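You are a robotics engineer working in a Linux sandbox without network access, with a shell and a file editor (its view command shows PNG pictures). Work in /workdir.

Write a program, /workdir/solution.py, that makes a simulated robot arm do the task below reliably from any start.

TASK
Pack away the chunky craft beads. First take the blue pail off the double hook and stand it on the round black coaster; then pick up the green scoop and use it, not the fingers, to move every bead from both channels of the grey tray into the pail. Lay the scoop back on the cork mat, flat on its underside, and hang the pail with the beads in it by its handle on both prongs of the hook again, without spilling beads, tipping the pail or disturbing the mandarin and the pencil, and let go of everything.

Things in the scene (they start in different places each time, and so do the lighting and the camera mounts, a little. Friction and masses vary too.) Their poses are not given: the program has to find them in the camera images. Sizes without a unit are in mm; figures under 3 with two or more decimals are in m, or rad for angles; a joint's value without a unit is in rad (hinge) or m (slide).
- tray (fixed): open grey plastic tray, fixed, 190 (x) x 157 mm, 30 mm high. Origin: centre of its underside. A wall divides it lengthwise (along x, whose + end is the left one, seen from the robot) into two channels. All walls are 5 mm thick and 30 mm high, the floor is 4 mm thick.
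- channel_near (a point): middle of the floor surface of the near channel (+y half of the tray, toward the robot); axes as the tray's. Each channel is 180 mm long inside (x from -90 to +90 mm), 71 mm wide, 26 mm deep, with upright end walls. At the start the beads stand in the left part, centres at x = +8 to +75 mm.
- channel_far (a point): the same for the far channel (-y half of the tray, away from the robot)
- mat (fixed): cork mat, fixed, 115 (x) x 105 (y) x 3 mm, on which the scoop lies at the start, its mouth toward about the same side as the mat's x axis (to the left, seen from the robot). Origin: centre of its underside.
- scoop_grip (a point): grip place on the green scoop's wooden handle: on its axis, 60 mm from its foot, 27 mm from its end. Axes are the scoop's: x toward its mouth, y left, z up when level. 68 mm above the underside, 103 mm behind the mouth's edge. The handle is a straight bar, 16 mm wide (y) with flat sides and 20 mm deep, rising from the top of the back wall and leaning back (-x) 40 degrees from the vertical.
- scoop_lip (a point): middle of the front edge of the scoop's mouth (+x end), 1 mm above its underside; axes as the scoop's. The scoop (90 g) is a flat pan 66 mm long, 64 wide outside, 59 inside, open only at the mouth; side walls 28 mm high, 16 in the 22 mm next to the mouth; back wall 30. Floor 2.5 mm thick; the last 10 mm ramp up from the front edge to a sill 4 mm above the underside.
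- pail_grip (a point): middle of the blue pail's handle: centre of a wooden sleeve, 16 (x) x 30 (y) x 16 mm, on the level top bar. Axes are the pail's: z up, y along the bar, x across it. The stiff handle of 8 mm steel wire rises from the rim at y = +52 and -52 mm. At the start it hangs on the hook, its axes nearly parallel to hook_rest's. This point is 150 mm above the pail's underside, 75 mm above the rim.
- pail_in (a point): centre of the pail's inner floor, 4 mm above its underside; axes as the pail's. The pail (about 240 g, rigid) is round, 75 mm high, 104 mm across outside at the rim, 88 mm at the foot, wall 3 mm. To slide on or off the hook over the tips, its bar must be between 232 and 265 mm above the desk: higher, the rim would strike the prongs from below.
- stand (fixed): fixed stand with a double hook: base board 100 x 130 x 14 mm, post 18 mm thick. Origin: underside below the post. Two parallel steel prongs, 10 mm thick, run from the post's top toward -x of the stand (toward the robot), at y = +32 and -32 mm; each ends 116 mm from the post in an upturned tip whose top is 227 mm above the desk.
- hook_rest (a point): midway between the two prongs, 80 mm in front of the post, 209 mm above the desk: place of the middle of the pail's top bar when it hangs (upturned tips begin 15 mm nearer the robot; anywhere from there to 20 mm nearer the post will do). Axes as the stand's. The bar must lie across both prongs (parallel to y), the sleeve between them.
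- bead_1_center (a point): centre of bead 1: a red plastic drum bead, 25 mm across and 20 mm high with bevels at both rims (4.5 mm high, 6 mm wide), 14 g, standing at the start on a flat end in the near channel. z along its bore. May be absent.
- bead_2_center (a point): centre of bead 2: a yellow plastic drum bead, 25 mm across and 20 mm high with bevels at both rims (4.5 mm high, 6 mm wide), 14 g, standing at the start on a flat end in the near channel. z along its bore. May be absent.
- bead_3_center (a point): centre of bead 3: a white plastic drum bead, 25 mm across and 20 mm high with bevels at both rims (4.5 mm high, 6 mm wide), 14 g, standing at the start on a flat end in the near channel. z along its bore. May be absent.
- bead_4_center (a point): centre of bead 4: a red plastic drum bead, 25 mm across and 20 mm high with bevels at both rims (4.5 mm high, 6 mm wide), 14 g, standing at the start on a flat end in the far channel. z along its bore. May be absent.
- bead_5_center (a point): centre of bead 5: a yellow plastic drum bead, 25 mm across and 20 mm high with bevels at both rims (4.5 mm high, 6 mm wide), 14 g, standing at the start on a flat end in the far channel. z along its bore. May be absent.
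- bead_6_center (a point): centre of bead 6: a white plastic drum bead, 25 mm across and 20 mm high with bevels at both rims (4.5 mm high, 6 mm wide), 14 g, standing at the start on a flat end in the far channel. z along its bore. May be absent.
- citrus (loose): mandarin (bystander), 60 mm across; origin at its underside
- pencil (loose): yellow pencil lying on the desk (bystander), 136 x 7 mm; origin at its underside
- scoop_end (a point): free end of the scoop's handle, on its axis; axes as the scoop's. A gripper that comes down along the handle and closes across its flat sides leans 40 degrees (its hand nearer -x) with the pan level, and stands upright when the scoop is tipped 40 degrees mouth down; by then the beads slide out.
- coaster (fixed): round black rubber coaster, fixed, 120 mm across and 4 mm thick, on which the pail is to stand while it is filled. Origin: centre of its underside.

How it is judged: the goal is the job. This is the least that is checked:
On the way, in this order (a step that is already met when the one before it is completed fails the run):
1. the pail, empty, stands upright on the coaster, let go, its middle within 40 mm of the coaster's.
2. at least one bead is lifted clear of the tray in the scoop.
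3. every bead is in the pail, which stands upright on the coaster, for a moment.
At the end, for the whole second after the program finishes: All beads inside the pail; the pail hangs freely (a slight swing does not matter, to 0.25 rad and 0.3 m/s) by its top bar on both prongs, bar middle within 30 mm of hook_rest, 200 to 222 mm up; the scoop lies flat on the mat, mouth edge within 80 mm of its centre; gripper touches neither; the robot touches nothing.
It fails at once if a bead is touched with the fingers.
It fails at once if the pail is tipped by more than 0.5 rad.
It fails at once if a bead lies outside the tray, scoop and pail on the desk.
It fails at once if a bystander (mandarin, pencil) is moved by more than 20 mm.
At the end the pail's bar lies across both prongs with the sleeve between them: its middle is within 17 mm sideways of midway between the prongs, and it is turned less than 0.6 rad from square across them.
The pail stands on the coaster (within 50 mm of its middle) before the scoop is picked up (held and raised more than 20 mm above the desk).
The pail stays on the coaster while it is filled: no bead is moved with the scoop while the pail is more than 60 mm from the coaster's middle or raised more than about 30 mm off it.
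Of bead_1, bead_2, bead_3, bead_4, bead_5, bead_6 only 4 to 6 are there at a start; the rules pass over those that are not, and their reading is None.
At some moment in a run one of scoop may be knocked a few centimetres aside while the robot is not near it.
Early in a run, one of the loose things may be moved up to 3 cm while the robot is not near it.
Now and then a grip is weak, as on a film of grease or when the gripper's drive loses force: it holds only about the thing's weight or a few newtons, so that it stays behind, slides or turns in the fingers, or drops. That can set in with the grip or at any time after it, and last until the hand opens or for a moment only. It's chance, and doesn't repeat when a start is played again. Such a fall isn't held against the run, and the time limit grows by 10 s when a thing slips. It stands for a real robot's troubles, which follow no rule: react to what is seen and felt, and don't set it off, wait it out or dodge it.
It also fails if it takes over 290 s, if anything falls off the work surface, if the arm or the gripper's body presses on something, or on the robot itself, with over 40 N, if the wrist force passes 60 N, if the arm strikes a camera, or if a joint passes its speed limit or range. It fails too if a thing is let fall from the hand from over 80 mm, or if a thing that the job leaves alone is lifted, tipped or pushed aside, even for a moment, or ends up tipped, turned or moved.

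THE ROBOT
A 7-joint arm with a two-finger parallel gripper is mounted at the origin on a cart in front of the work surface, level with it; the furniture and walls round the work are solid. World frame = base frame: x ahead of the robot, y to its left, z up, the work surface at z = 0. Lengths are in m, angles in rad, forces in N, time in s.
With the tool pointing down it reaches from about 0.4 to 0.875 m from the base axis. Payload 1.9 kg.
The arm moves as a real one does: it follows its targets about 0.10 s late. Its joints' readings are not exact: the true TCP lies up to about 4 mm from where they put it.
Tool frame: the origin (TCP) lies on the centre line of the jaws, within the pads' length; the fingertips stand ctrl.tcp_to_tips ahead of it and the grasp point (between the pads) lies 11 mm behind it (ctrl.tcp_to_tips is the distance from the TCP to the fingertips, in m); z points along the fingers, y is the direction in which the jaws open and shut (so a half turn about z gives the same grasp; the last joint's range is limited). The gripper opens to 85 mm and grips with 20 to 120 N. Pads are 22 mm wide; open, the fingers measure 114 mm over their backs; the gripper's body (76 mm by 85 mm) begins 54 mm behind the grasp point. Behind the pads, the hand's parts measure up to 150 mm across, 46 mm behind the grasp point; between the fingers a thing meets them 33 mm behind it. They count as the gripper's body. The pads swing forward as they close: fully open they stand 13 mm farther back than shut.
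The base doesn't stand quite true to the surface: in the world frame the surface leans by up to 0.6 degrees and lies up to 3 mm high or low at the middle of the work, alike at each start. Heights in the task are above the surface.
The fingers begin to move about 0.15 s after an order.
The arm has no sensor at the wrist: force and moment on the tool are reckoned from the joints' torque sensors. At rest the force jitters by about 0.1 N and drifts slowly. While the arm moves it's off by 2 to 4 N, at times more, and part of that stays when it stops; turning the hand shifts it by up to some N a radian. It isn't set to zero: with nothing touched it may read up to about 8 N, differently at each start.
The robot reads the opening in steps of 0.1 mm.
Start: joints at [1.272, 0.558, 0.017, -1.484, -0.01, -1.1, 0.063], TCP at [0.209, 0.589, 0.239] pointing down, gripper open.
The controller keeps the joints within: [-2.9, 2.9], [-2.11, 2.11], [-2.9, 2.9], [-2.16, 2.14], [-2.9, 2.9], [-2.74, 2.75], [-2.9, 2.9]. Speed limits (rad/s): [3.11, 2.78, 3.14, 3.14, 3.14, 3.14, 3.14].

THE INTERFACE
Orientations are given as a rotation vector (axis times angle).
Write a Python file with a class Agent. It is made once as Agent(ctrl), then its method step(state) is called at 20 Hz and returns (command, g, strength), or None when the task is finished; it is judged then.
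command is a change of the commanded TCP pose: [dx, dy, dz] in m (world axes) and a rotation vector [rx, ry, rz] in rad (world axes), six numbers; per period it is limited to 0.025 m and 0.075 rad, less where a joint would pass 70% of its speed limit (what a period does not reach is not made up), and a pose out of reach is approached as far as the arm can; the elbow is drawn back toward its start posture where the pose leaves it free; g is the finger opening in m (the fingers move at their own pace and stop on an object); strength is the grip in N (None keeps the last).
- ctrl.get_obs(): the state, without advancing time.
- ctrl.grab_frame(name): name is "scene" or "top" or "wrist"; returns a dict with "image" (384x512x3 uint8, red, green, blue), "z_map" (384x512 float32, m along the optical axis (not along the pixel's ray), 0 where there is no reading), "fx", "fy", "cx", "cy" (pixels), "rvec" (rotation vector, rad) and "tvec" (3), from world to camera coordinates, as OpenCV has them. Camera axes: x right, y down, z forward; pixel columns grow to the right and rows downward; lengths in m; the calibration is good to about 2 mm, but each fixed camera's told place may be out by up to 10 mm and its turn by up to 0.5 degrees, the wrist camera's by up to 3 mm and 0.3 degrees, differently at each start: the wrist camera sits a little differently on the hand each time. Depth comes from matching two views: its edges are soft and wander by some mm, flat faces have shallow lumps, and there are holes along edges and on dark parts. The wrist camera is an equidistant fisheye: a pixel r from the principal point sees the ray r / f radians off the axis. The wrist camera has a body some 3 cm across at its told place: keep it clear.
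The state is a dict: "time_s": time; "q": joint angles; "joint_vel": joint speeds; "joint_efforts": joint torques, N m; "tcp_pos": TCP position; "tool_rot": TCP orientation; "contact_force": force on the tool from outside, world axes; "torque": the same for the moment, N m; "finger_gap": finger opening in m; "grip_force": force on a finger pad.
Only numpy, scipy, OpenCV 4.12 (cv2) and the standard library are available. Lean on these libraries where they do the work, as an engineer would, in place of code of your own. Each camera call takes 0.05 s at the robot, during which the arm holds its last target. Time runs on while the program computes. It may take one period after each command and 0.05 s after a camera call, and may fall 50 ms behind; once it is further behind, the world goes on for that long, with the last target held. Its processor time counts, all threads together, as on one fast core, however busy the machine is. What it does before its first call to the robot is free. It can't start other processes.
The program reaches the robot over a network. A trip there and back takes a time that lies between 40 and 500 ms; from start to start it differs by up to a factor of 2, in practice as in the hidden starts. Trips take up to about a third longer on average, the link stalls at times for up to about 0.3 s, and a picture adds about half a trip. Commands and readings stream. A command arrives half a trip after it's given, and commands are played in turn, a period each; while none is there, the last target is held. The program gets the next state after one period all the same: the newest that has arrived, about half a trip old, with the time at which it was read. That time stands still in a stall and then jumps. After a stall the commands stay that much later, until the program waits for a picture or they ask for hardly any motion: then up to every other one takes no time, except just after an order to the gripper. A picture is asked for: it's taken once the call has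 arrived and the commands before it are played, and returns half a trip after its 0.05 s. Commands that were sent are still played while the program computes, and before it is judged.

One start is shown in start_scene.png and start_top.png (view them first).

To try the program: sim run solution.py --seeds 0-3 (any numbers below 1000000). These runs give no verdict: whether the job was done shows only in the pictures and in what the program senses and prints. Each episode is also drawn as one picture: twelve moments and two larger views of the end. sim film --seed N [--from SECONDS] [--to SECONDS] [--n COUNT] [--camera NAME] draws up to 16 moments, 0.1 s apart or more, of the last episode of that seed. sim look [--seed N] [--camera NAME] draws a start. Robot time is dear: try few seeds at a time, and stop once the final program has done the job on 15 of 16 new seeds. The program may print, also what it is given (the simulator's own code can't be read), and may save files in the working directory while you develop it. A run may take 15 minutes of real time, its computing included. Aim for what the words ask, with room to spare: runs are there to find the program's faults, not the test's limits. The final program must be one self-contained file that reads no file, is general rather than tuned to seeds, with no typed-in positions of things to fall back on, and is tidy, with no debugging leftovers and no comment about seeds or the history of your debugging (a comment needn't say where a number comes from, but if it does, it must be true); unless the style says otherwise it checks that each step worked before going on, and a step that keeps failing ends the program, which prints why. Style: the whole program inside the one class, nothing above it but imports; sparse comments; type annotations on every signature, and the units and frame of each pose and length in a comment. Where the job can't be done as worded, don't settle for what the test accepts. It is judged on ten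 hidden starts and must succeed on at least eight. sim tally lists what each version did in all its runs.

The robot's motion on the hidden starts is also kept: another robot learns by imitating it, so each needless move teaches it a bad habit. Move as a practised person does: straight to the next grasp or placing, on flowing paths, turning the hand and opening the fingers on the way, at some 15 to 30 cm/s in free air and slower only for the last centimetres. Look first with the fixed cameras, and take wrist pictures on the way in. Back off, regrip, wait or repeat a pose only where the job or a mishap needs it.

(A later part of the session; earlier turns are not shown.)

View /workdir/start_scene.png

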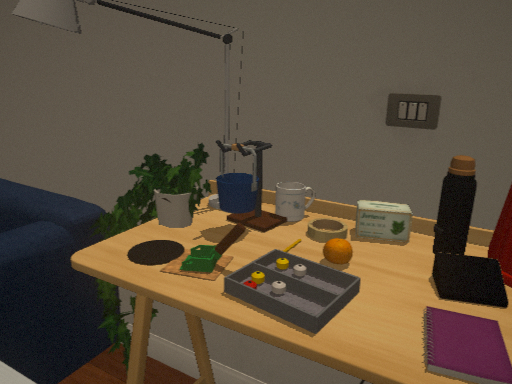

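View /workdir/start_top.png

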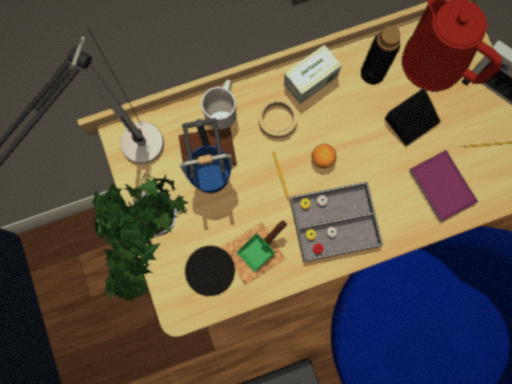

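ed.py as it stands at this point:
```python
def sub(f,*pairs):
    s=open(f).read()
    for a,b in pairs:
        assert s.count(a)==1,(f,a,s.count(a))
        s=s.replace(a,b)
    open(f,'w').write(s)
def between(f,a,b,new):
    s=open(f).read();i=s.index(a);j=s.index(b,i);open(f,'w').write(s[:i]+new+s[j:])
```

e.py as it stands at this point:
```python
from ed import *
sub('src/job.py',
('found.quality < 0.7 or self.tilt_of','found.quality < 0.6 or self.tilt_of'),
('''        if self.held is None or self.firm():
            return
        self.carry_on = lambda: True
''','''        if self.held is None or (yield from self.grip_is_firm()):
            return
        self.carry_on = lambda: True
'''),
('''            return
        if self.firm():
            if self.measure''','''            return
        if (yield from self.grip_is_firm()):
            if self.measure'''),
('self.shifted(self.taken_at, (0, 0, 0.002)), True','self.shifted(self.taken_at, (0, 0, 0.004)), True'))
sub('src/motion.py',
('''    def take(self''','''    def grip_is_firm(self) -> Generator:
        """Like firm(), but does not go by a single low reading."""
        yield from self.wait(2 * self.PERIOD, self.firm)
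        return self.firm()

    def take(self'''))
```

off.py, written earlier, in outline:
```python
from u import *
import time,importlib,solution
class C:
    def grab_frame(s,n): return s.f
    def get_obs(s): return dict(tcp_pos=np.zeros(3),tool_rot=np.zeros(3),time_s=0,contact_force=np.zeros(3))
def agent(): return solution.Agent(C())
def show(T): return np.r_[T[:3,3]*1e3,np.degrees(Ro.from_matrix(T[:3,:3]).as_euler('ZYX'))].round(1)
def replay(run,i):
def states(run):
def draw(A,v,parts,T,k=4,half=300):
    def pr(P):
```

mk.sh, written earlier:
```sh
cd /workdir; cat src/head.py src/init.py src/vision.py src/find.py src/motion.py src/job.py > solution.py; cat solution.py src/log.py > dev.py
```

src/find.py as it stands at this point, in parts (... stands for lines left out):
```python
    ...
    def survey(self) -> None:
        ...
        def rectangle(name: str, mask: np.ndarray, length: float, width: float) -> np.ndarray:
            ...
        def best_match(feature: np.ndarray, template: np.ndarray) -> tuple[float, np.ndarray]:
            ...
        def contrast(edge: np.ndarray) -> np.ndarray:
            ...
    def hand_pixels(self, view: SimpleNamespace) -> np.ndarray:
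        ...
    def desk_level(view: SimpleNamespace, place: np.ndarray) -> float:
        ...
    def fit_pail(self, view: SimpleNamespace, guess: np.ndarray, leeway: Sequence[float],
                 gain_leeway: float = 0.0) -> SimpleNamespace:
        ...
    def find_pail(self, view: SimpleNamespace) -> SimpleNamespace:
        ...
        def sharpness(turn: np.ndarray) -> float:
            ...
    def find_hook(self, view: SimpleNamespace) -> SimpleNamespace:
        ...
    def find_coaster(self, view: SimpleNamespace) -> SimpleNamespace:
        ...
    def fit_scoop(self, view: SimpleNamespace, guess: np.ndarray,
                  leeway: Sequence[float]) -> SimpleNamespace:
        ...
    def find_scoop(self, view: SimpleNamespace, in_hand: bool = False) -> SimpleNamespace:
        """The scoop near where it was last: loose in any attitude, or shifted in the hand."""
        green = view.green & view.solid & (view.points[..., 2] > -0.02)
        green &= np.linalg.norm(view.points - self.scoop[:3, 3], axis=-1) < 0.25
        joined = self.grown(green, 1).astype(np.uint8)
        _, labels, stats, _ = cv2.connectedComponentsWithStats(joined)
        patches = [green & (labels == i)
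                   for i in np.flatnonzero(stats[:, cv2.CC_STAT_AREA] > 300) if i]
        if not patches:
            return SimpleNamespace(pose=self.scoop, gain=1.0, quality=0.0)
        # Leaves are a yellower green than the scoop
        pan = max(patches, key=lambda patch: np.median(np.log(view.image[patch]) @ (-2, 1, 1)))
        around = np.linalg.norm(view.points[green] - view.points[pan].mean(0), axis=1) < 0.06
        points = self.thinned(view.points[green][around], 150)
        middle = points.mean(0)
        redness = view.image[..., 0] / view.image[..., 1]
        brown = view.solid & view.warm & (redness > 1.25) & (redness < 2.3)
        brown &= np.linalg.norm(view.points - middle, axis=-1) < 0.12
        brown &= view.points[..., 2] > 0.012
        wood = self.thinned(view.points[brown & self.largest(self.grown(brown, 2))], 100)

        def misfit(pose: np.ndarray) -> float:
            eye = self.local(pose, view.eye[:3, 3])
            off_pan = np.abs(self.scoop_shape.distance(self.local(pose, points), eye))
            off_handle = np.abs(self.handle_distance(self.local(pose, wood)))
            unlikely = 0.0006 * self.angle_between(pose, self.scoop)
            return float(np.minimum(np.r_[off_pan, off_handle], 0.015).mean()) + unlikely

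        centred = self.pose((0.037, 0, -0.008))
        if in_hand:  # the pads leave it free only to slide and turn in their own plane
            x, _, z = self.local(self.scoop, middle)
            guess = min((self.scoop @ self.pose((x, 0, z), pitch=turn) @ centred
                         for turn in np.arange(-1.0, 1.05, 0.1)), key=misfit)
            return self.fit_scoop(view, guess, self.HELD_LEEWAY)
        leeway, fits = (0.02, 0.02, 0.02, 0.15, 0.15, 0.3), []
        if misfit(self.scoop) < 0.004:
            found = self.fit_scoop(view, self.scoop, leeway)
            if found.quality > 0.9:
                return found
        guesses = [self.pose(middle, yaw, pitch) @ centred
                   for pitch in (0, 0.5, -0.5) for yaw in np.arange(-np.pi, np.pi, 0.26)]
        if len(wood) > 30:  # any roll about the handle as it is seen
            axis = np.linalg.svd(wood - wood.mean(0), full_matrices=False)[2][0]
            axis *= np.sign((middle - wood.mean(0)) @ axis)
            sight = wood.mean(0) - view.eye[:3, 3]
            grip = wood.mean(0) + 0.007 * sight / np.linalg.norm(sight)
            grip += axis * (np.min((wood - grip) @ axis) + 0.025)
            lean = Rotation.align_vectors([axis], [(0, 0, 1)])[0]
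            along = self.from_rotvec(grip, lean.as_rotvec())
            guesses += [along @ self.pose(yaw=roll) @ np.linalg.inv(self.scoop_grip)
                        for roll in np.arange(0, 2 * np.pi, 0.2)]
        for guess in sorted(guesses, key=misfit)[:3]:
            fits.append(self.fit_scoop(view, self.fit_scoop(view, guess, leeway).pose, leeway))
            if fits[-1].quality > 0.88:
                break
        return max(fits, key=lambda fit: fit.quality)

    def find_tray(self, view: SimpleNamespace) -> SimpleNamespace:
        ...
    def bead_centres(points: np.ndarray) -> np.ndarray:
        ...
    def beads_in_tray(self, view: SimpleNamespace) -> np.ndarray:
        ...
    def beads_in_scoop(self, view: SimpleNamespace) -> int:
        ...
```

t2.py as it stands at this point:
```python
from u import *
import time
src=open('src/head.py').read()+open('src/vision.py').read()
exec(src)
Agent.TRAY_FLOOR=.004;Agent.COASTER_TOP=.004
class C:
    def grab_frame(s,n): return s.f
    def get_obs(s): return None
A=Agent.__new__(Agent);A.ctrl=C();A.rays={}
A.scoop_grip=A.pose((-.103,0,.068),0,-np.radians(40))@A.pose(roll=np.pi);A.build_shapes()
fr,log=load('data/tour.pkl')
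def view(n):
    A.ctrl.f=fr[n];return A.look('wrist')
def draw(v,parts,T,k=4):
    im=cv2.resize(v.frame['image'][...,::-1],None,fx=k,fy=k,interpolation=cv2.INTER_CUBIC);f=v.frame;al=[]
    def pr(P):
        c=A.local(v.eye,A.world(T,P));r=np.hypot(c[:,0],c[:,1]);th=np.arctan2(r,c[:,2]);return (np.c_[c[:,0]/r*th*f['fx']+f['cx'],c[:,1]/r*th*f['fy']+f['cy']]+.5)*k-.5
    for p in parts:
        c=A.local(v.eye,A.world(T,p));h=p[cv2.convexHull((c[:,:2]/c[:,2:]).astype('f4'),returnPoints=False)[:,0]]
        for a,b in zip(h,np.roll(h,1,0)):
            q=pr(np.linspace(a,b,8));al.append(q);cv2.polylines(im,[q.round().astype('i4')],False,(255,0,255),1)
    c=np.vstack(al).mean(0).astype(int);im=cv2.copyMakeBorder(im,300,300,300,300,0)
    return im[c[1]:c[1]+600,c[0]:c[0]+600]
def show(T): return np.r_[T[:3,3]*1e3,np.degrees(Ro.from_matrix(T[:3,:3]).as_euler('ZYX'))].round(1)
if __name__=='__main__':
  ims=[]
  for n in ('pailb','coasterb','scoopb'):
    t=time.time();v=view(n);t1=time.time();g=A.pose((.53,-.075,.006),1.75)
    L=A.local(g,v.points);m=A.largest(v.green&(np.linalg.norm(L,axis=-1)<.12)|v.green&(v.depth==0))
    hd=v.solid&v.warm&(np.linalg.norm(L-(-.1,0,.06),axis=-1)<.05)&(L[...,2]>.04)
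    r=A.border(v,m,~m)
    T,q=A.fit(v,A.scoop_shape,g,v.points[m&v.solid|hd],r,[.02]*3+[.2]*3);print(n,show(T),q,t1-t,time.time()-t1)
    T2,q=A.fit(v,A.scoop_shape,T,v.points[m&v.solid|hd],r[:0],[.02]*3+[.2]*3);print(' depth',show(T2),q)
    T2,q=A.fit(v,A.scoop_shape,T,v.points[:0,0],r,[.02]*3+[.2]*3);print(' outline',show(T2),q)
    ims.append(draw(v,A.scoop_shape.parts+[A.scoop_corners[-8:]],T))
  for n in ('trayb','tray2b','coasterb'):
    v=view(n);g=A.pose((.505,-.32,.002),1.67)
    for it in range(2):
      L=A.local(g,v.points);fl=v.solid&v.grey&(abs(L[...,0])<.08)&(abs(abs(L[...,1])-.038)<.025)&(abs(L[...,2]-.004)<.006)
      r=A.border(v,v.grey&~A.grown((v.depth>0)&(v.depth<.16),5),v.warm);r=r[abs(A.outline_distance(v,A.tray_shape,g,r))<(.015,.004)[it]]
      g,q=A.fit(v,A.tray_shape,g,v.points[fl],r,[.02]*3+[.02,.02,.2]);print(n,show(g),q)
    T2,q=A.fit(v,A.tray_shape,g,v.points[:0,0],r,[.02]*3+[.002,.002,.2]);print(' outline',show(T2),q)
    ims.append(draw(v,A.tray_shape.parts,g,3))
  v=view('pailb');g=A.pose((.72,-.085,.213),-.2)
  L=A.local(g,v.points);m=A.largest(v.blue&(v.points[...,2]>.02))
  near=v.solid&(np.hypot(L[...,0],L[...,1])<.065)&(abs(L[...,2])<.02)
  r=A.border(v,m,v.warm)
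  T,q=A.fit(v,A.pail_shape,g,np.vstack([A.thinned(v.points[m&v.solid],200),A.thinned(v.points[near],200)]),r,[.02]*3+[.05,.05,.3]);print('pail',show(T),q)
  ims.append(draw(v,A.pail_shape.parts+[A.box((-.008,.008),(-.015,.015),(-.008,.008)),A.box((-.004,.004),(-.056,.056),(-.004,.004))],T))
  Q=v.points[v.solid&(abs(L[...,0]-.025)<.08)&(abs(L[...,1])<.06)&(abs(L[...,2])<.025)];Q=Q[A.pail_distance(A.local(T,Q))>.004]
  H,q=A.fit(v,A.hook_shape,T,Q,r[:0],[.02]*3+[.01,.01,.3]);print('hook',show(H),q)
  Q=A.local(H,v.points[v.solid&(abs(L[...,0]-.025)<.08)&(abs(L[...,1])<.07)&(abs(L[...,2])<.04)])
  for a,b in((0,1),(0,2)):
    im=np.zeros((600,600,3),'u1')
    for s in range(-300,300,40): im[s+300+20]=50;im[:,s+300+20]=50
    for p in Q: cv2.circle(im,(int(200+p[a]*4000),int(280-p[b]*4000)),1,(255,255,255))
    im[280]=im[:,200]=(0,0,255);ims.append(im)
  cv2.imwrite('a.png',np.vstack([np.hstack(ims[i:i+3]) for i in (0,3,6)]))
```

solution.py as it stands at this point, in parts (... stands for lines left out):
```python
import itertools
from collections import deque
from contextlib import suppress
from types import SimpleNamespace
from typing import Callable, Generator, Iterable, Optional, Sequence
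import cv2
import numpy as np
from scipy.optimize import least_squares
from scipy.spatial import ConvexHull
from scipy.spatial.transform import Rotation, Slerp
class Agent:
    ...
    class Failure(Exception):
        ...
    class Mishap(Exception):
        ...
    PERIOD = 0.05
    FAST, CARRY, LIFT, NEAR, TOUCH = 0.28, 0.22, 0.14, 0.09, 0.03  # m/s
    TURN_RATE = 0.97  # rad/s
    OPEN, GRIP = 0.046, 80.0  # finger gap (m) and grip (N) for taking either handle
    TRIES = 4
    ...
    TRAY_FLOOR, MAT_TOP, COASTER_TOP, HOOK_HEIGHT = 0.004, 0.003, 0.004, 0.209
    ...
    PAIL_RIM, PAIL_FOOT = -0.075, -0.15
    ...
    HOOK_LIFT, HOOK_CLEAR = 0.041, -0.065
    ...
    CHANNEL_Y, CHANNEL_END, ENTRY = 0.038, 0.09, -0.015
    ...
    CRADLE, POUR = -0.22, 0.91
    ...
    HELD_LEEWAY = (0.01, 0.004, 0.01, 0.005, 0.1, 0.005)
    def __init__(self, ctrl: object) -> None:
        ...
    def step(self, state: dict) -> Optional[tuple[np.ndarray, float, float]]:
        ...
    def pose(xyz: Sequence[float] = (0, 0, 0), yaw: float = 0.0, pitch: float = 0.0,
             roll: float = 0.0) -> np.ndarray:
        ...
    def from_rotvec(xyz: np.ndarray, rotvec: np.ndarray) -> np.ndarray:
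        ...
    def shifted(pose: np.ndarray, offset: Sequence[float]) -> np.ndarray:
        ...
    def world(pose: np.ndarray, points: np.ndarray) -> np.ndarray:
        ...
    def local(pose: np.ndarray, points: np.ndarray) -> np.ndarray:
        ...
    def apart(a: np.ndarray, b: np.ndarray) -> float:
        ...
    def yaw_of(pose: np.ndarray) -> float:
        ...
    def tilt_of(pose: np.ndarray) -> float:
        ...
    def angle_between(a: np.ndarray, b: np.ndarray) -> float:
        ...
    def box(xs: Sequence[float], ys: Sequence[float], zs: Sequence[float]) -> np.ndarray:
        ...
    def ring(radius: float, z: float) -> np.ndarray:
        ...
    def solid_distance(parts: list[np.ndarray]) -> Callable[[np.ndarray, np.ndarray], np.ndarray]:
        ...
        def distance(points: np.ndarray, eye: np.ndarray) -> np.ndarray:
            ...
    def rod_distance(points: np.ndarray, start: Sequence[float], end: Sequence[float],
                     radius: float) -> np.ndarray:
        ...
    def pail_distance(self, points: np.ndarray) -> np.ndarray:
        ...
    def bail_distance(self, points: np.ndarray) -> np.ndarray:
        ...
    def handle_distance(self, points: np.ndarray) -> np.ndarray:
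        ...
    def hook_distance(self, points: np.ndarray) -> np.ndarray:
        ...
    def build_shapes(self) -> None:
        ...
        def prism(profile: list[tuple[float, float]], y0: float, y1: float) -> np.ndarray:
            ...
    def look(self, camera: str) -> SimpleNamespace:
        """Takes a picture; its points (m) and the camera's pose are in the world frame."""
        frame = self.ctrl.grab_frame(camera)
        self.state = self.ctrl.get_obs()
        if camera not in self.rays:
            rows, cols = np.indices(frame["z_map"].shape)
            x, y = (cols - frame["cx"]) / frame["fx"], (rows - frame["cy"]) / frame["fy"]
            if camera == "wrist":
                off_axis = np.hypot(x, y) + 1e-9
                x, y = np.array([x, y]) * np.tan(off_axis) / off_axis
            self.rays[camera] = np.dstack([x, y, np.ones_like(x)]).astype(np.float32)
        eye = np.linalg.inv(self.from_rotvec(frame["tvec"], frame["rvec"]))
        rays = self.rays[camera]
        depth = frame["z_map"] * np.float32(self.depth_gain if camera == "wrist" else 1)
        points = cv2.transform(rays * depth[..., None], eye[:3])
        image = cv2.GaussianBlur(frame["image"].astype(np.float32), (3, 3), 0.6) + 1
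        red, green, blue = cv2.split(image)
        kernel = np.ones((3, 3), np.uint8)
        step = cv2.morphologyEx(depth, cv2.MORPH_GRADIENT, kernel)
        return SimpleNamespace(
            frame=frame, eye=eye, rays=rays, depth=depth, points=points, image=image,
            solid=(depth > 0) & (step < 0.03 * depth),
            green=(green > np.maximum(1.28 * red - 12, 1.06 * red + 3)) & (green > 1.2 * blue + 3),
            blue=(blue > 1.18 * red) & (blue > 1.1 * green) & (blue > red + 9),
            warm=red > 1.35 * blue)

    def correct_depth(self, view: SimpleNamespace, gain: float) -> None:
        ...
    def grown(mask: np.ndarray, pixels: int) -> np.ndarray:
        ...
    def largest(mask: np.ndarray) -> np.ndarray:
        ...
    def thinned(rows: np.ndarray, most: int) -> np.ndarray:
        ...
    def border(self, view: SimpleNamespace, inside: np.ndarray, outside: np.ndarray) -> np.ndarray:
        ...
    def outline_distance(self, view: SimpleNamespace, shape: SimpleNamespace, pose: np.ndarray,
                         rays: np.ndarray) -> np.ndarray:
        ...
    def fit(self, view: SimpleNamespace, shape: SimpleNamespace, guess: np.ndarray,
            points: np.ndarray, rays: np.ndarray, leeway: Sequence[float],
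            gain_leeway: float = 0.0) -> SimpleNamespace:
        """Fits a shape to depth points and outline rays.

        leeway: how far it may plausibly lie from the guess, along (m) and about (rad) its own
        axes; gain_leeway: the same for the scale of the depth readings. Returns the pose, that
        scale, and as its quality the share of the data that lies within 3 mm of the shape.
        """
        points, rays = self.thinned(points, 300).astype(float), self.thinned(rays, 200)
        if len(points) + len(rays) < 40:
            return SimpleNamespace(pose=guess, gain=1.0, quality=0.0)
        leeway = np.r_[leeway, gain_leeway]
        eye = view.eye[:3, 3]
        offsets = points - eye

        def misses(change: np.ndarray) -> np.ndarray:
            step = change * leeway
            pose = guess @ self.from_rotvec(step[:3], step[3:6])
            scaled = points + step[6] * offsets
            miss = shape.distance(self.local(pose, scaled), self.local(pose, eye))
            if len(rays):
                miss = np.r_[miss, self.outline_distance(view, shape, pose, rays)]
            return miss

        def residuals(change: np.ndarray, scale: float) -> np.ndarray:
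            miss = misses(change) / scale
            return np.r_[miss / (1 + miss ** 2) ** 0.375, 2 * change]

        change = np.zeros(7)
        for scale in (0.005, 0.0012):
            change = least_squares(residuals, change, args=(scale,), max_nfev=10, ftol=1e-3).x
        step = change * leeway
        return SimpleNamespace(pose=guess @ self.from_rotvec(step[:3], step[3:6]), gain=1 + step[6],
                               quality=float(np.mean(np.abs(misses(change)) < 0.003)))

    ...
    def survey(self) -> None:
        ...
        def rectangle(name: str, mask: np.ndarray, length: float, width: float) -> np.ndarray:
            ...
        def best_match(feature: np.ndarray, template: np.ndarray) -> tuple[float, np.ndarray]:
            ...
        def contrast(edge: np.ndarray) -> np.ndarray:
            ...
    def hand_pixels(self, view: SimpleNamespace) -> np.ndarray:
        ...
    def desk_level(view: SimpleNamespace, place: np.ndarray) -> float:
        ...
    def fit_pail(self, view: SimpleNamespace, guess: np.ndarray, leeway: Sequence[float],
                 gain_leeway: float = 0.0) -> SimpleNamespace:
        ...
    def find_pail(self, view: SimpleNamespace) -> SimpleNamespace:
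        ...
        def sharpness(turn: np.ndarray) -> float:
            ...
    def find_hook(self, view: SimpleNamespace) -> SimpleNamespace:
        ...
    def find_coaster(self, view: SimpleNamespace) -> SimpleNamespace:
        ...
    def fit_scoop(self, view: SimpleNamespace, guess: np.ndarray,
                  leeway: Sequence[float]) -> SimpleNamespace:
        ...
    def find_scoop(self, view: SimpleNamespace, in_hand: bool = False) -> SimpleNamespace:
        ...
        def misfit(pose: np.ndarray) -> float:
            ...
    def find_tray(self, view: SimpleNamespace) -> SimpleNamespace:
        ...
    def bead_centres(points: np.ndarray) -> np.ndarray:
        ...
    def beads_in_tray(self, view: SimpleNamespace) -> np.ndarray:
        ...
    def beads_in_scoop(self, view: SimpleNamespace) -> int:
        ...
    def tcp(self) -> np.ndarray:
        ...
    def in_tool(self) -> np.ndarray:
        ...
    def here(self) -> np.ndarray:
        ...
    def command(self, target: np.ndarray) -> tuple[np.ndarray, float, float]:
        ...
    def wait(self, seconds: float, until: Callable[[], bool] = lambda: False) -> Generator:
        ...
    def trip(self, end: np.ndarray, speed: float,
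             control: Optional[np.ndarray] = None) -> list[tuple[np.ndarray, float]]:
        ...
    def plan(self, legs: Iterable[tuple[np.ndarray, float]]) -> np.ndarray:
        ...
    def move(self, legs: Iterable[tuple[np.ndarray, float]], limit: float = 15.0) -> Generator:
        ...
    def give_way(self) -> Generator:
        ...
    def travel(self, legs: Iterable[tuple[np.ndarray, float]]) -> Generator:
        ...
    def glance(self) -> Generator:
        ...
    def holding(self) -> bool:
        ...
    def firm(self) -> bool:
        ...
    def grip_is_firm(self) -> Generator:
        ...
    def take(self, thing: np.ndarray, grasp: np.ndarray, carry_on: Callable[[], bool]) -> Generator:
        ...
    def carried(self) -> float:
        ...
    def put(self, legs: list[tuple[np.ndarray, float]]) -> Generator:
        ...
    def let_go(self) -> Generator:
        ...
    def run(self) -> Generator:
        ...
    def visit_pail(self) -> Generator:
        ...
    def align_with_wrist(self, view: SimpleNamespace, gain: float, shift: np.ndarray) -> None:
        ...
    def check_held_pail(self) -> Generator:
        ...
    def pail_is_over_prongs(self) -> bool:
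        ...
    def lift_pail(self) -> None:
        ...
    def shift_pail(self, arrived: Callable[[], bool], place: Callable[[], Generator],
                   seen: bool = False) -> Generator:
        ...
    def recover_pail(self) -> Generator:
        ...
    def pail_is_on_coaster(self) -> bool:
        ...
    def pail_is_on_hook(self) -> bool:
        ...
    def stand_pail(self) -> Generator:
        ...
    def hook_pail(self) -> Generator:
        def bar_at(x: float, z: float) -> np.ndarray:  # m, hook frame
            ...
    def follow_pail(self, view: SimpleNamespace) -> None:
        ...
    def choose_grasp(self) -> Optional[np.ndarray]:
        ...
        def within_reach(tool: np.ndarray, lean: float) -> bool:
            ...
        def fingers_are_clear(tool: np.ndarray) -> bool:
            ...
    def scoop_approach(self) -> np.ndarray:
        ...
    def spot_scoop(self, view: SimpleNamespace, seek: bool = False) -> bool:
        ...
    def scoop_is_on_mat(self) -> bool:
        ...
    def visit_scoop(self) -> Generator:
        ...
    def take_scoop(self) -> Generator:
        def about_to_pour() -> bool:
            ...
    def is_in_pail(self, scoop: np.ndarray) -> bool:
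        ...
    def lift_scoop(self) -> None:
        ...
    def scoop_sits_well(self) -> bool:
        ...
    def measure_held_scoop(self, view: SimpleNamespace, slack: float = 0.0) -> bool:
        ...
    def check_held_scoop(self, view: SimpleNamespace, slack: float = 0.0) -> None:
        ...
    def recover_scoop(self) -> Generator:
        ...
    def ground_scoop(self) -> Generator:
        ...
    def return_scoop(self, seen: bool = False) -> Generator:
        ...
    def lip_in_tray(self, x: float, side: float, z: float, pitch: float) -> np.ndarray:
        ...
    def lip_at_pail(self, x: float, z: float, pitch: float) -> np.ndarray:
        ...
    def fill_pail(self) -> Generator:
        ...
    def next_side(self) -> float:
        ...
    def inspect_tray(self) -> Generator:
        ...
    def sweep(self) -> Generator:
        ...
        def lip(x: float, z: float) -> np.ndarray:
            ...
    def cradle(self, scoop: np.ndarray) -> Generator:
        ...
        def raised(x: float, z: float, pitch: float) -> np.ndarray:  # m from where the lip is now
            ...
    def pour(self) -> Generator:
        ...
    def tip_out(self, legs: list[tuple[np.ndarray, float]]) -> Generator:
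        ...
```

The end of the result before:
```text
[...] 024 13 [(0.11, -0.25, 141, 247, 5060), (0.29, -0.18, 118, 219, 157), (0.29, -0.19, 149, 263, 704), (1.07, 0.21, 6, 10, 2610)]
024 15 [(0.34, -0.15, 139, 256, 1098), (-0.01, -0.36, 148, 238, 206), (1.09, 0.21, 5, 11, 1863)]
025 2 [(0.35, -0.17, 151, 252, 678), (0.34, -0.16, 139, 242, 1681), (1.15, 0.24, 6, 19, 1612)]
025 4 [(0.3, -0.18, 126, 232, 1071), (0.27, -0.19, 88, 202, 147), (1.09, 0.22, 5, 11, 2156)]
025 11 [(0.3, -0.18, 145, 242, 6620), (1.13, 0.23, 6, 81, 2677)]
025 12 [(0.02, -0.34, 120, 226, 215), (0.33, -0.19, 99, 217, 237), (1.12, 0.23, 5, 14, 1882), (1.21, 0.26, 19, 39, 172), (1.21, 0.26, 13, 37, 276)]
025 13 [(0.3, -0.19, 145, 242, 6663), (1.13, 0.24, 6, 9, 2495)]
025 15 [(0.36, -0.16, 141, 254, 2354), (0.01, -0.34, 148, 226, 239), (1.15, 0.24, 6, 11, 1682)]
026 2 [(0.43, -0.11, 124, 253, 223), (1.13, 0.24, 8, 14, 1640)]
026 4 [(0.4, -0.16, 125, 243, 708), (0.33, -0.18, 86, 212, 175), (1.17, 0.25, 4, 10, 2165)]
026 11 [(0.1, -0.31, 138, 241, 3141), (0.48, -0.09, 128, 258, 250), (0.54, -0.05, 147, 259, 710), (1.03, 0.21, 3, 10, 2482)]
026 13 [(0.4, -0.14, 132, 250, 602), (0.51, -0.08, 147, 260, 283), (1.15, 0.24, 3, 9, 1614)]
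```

```bash
cd /workdir && cat > e.py <<'EOF'
from ed import *
sub('src/find.py',
('''        # Leaves are a yellower green than the scoop
        pan = max(patches, key=lambda patch: np.median(np.log(view.image[patch]) @ (-2, 1, 1)))
''','''
        def likeness(patch: np.ndarray) -> float:  # leaves are a yellower green, and farther off
            away = np.linalg.norm(view.points[patch].mean(0) - self.scoop[:3, 3])
            return np.median(np.log(view.image[patch]) @ (-2, 1, 1)) - 3 * away

        pan = max(patches, key=likeness)
'''))
EOF
python3 e.py; sh mk.sh; python3 - <<'EOF'
from off import *
A,v=replay('023',11);f=A.find_scoop(v);print(show(f.pose),f.quality)
ims=[]
for r,i in (('022',2),('022',4),('022',11),('022',16)):
    A,v=replay(r,i);im=v.frame['image'][...,::-1].copy();m=im.copy();m[v.green]=(255,0,255);ims+=[im,m]
    inner=A.local(A.scoop,v.points);k=v.solid&(abs(inner[...,0]+.03)<.02)&(abs(inner[...,1])<.02)&(abs(inner[...,2])<.01);print(np.median(v.image[k],0))
sheet(ims,4,'b.png')
EOF
```

View /workdir/b.png

```text
[506.9 -48.3   1.8 114.   -0.2   0.8] 0.962
[137.8613 172.3266  96.5175]
[ 71.0833 115.9446  62.889 ]
[ 86.8662 157.4132  84.6644]
[ 76.5694 118.8336  64.889 ]
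```

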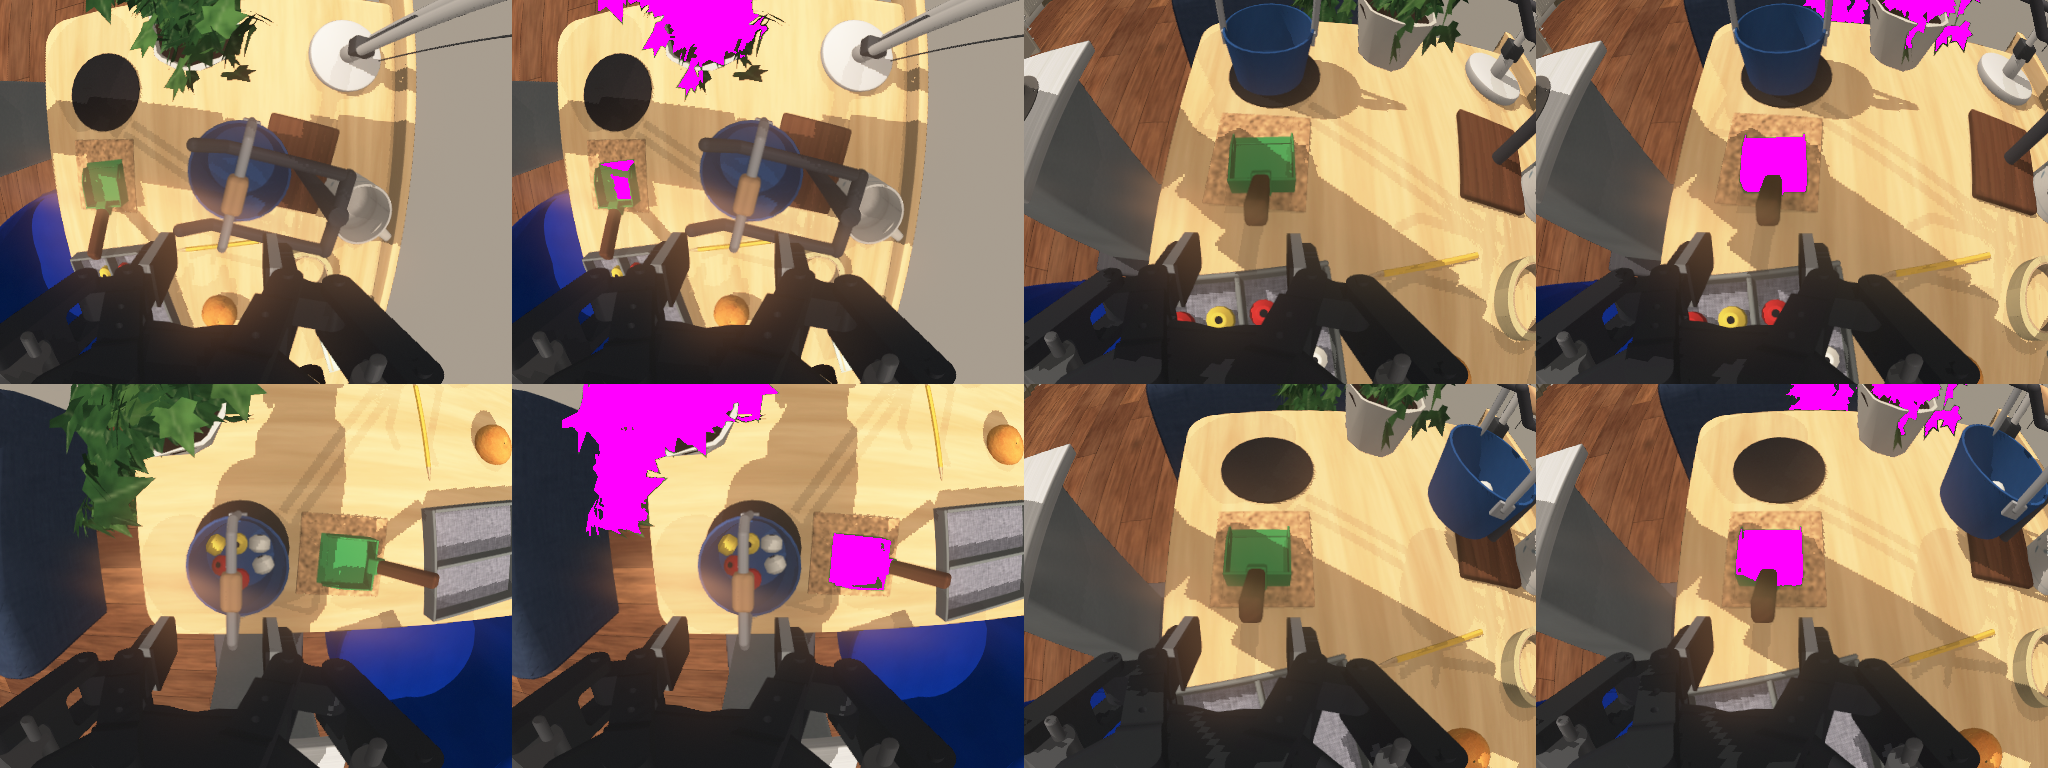

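```bash
cd /workdir && cp solution.py old_sol.py && cat > e.py <<'EOF'
from ed import *
sub('src/vision.py',
('''        return SimpleNamespace(
            frame=frame''','''        # Glare washes colours out: a faint tint will do inside a patch, but not at its border
        greenish = (green > 1.03 * red + 3) & (green > 1.2 * blue + 3)
        bluish = (blue > 1.06 * red + 3) & (blue > 1.1 * green)
        return SimpleNamespace(
            frame=frame'''),
('green=(green > np.maximum(1.28 * red - 12, 1.06 * red + 3)) & (green > 1.2 * blue + 3),',
 'green=greenish & ((green > np.maximum(1.28 * red - 12, 1.06 * red + 3))\n                              | ~self.grown(~greenish, 1)),'),
('blue=(blue > 1.18 * red) & (blue > 1.1 * green) & (blue > red + 9),',
 'blue=bluish & ((blue > np.maximum(1.18 * red, red + 9)) | ~self.grown(~bluish, 1)),'))
EOF
python3 e.py; sh mk.sh; cat > t11.py <<'EOF'
from off import *
import off,old_sol,solution,glob
ims=[]
for r,i in (('022',2),('022',11),('022',12),('022',13)):
    A,v=replay(r,i);im=v.frame['image'][...,::-1].copy();m=im.copy();m[v.green]=(255,0,255);m[v.blue]=(0,255,255);ims+=[im,m]
sheet(ims,4,'b.png')
for run in ('022','023','011','020'):
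  for i in range(2,len(glob.glob(f'runs/{run}/[0-9]*.pkl'))):
    R=[]
    for mod in (old_sol,solution):
        off.solution=mod;A,v=replay(run,i);r=[]
        if A.held is None:
            r.append(A.find_scoop(v))
            if A.target[2,2]<-.98: r.append(A.find_pail(v))
        elif abs(A.held[2,3])>.03:
            v.tcp=v.eye@A.tool_in_camera;r.append(A.fit_scoop(v,v.tcp@A.held,A.HELD_LEEWAY))
        R.append(r)
    print(run,i,[(round(a.quality,2),round(b.quality,2),round(float(np.linalg.norm((a.pose-b.pose)[:3,3]))*1e3,1),round(A.angle_between(a.pose,b.pose)*57,1)) for a,b in zip(*R)])
EOF
python3 t11.py
```

View /workdir/b.png

```text
022 2 [(0.8, 0.83, 13.2, 5.9), (0.86, 0.87, 0.5, 0.2)]
022 3 []
022 4 [(1.0, 1.0, 0.0, 0.0)]
022 5 [(0.92, 0.99, 0.4, 0.1)]
022 6 [(0.92, 0.93, 0.3, 0.2)]
022 7 [(0.96, 0.94, 0.1, 0.1)]
022 8 [(1.0, 0.99, 0.1, 0.0)]
022 9 [(0.96, 0.97, 0.1, 0.0)]
022 10 [(0.96, 0.94, 0.2, 0.1)]
022 11 [(0.89, 0.95, 0.1, 0.0), (0.95, 0.95, 2.2, 2.3)]
022 12 []
022 13 [(0.91, 0.89, 0.6, 2.1), (0.77, 0.83, 4.7, 5.0)]
022 14 [(0.97, 0.99, 0.2, 0.2)]
022 15 [(1.0, 1.0, 0.1, 0.1)]
022 16 [(1.0, 0.98, 0.1, 0.2)]
023 2 [(0.93, 0.94, 0.0, 0.1), (0.87, 0.89, 0.6, 0.2)]
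023 3 []
023 4 [(1.0, 1.0, 0.0, 0.0)]
023 5 [(1.0, 1.0, 0.0, 0.0)]
023 6 [(0.99, 0.99, 0.0, 0.0)]
023 7 [(0.96, 0.96, 0.1, 0.0)]
023 8 [(1.0, 1.0, 0.0, 0.0)]
023 9 [(0.93, 0.93, 0.0, 0.0)]
023 10 [(0.98, 1.0, 0.2, 0.0)]
023 11 [(0.96, 0.98, 0.1, 0.2), (0.97, 0.97, 0.5, 0.4)]
023 12 []
023 13 [(0.93, 0.93, 0.0, 0.0), (0.8, 0.83, 1.1, 1.0)]
023 14 [(1.0, 1.0, 0.0, 0.0)]
023 15 [(1.0, 1.0, 0.0, 0.0)]
011 2 [(0.94, 0.94, 0.0, 0.0), (0.89, 0.87, 1.3, 5.8)]
011 3 []
011 4 [(1.0, 1.0, 0.0, 0.0)]
011 5 [(1.0, 1.0, 0.0, 0.0)]
011 6 [(0.99, 0.99, 0.0, 0.0)]
011 7 [(1.0, 1.0, 0.0, 0.0)]
011 8 [(1.0, 1.0, 0.0, 0.0)]
011 9 [(0.94, 0.94, 0.0, 0.0)]
011 10 [(1.0, 1.0, 0.0, 0.0)]
011 11 [(1.0, 1.0, 0.0, 0.0)]
011 12 [(1.0, 1.0, 0.0, 0.0)]
011 13 [(1.0, 1.0, 0.0, 0.0)]
011 14 [(0.93, 0.93, 0.0, 0.0), (0.98, 0.98, 2.1, 2.3)]
011 15 [(1.0, 1.0, 0.0, 0.0)]
011 16 [(0.99, 0.99, 0.0, 0.0)]
011 17 [(0.94, 0.94, 0.0, 0.0), (0.98, 0.99, 0.3, 0.3)]
011 18 []
011 19 [(0.95, 0.96, 0.1, 0.1), (0.83, 0.84, 1.4, 1.1)]
020 2 [(0.95, 0.95, 0.0, 0.0), (0.86, 0.86, 0.0, 0.0)]
020 3 []
020 4 [(1.0, 1.0, 0.0, 0.0)]
020 5 [(0.99, 0.99, 0.0, 0.0)]
020 6 [(0.91, 0.91, 0.0, 0.0)]
020 7 [(0.99, 0.99, 0.0, 0.0)]
020 8 [(1.0, 1.0, 0.0, 0.0)]
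020 9 [(1.0, 1.0, 0.0, 0.0)]
020 10 [(1.0, 1.0, 0.0, 0.0)]
020 11 [(0.96, 0.96, 0.0, 0.0)]
020 12 [(0.9, 0.9, 0.0, 0.0)]
020 13 [(1.0, 1.0, 0.0, 0.0)]
020 14 [(0.95, 0.95, 0.0, 0.0)]
020 15 [(0.93, 0.93, 0.0, 0.0)]
020 16 [(0.96, 0.96, 0.0, 0.0), (0.97, 0.98, 1.9, 2.1)]
020 17 [(1.0, 1.0, 0.0, 0.0)]
020 18 [(0.97, 0.97, 0.0, 0.0), (0.97, 0.98, 2.5, 1.5)]
020 19 []
020 20 [(0.95, 0.95, 0.0, 0.0), (0.84, 0.82, 1.0, 1.3)]
```

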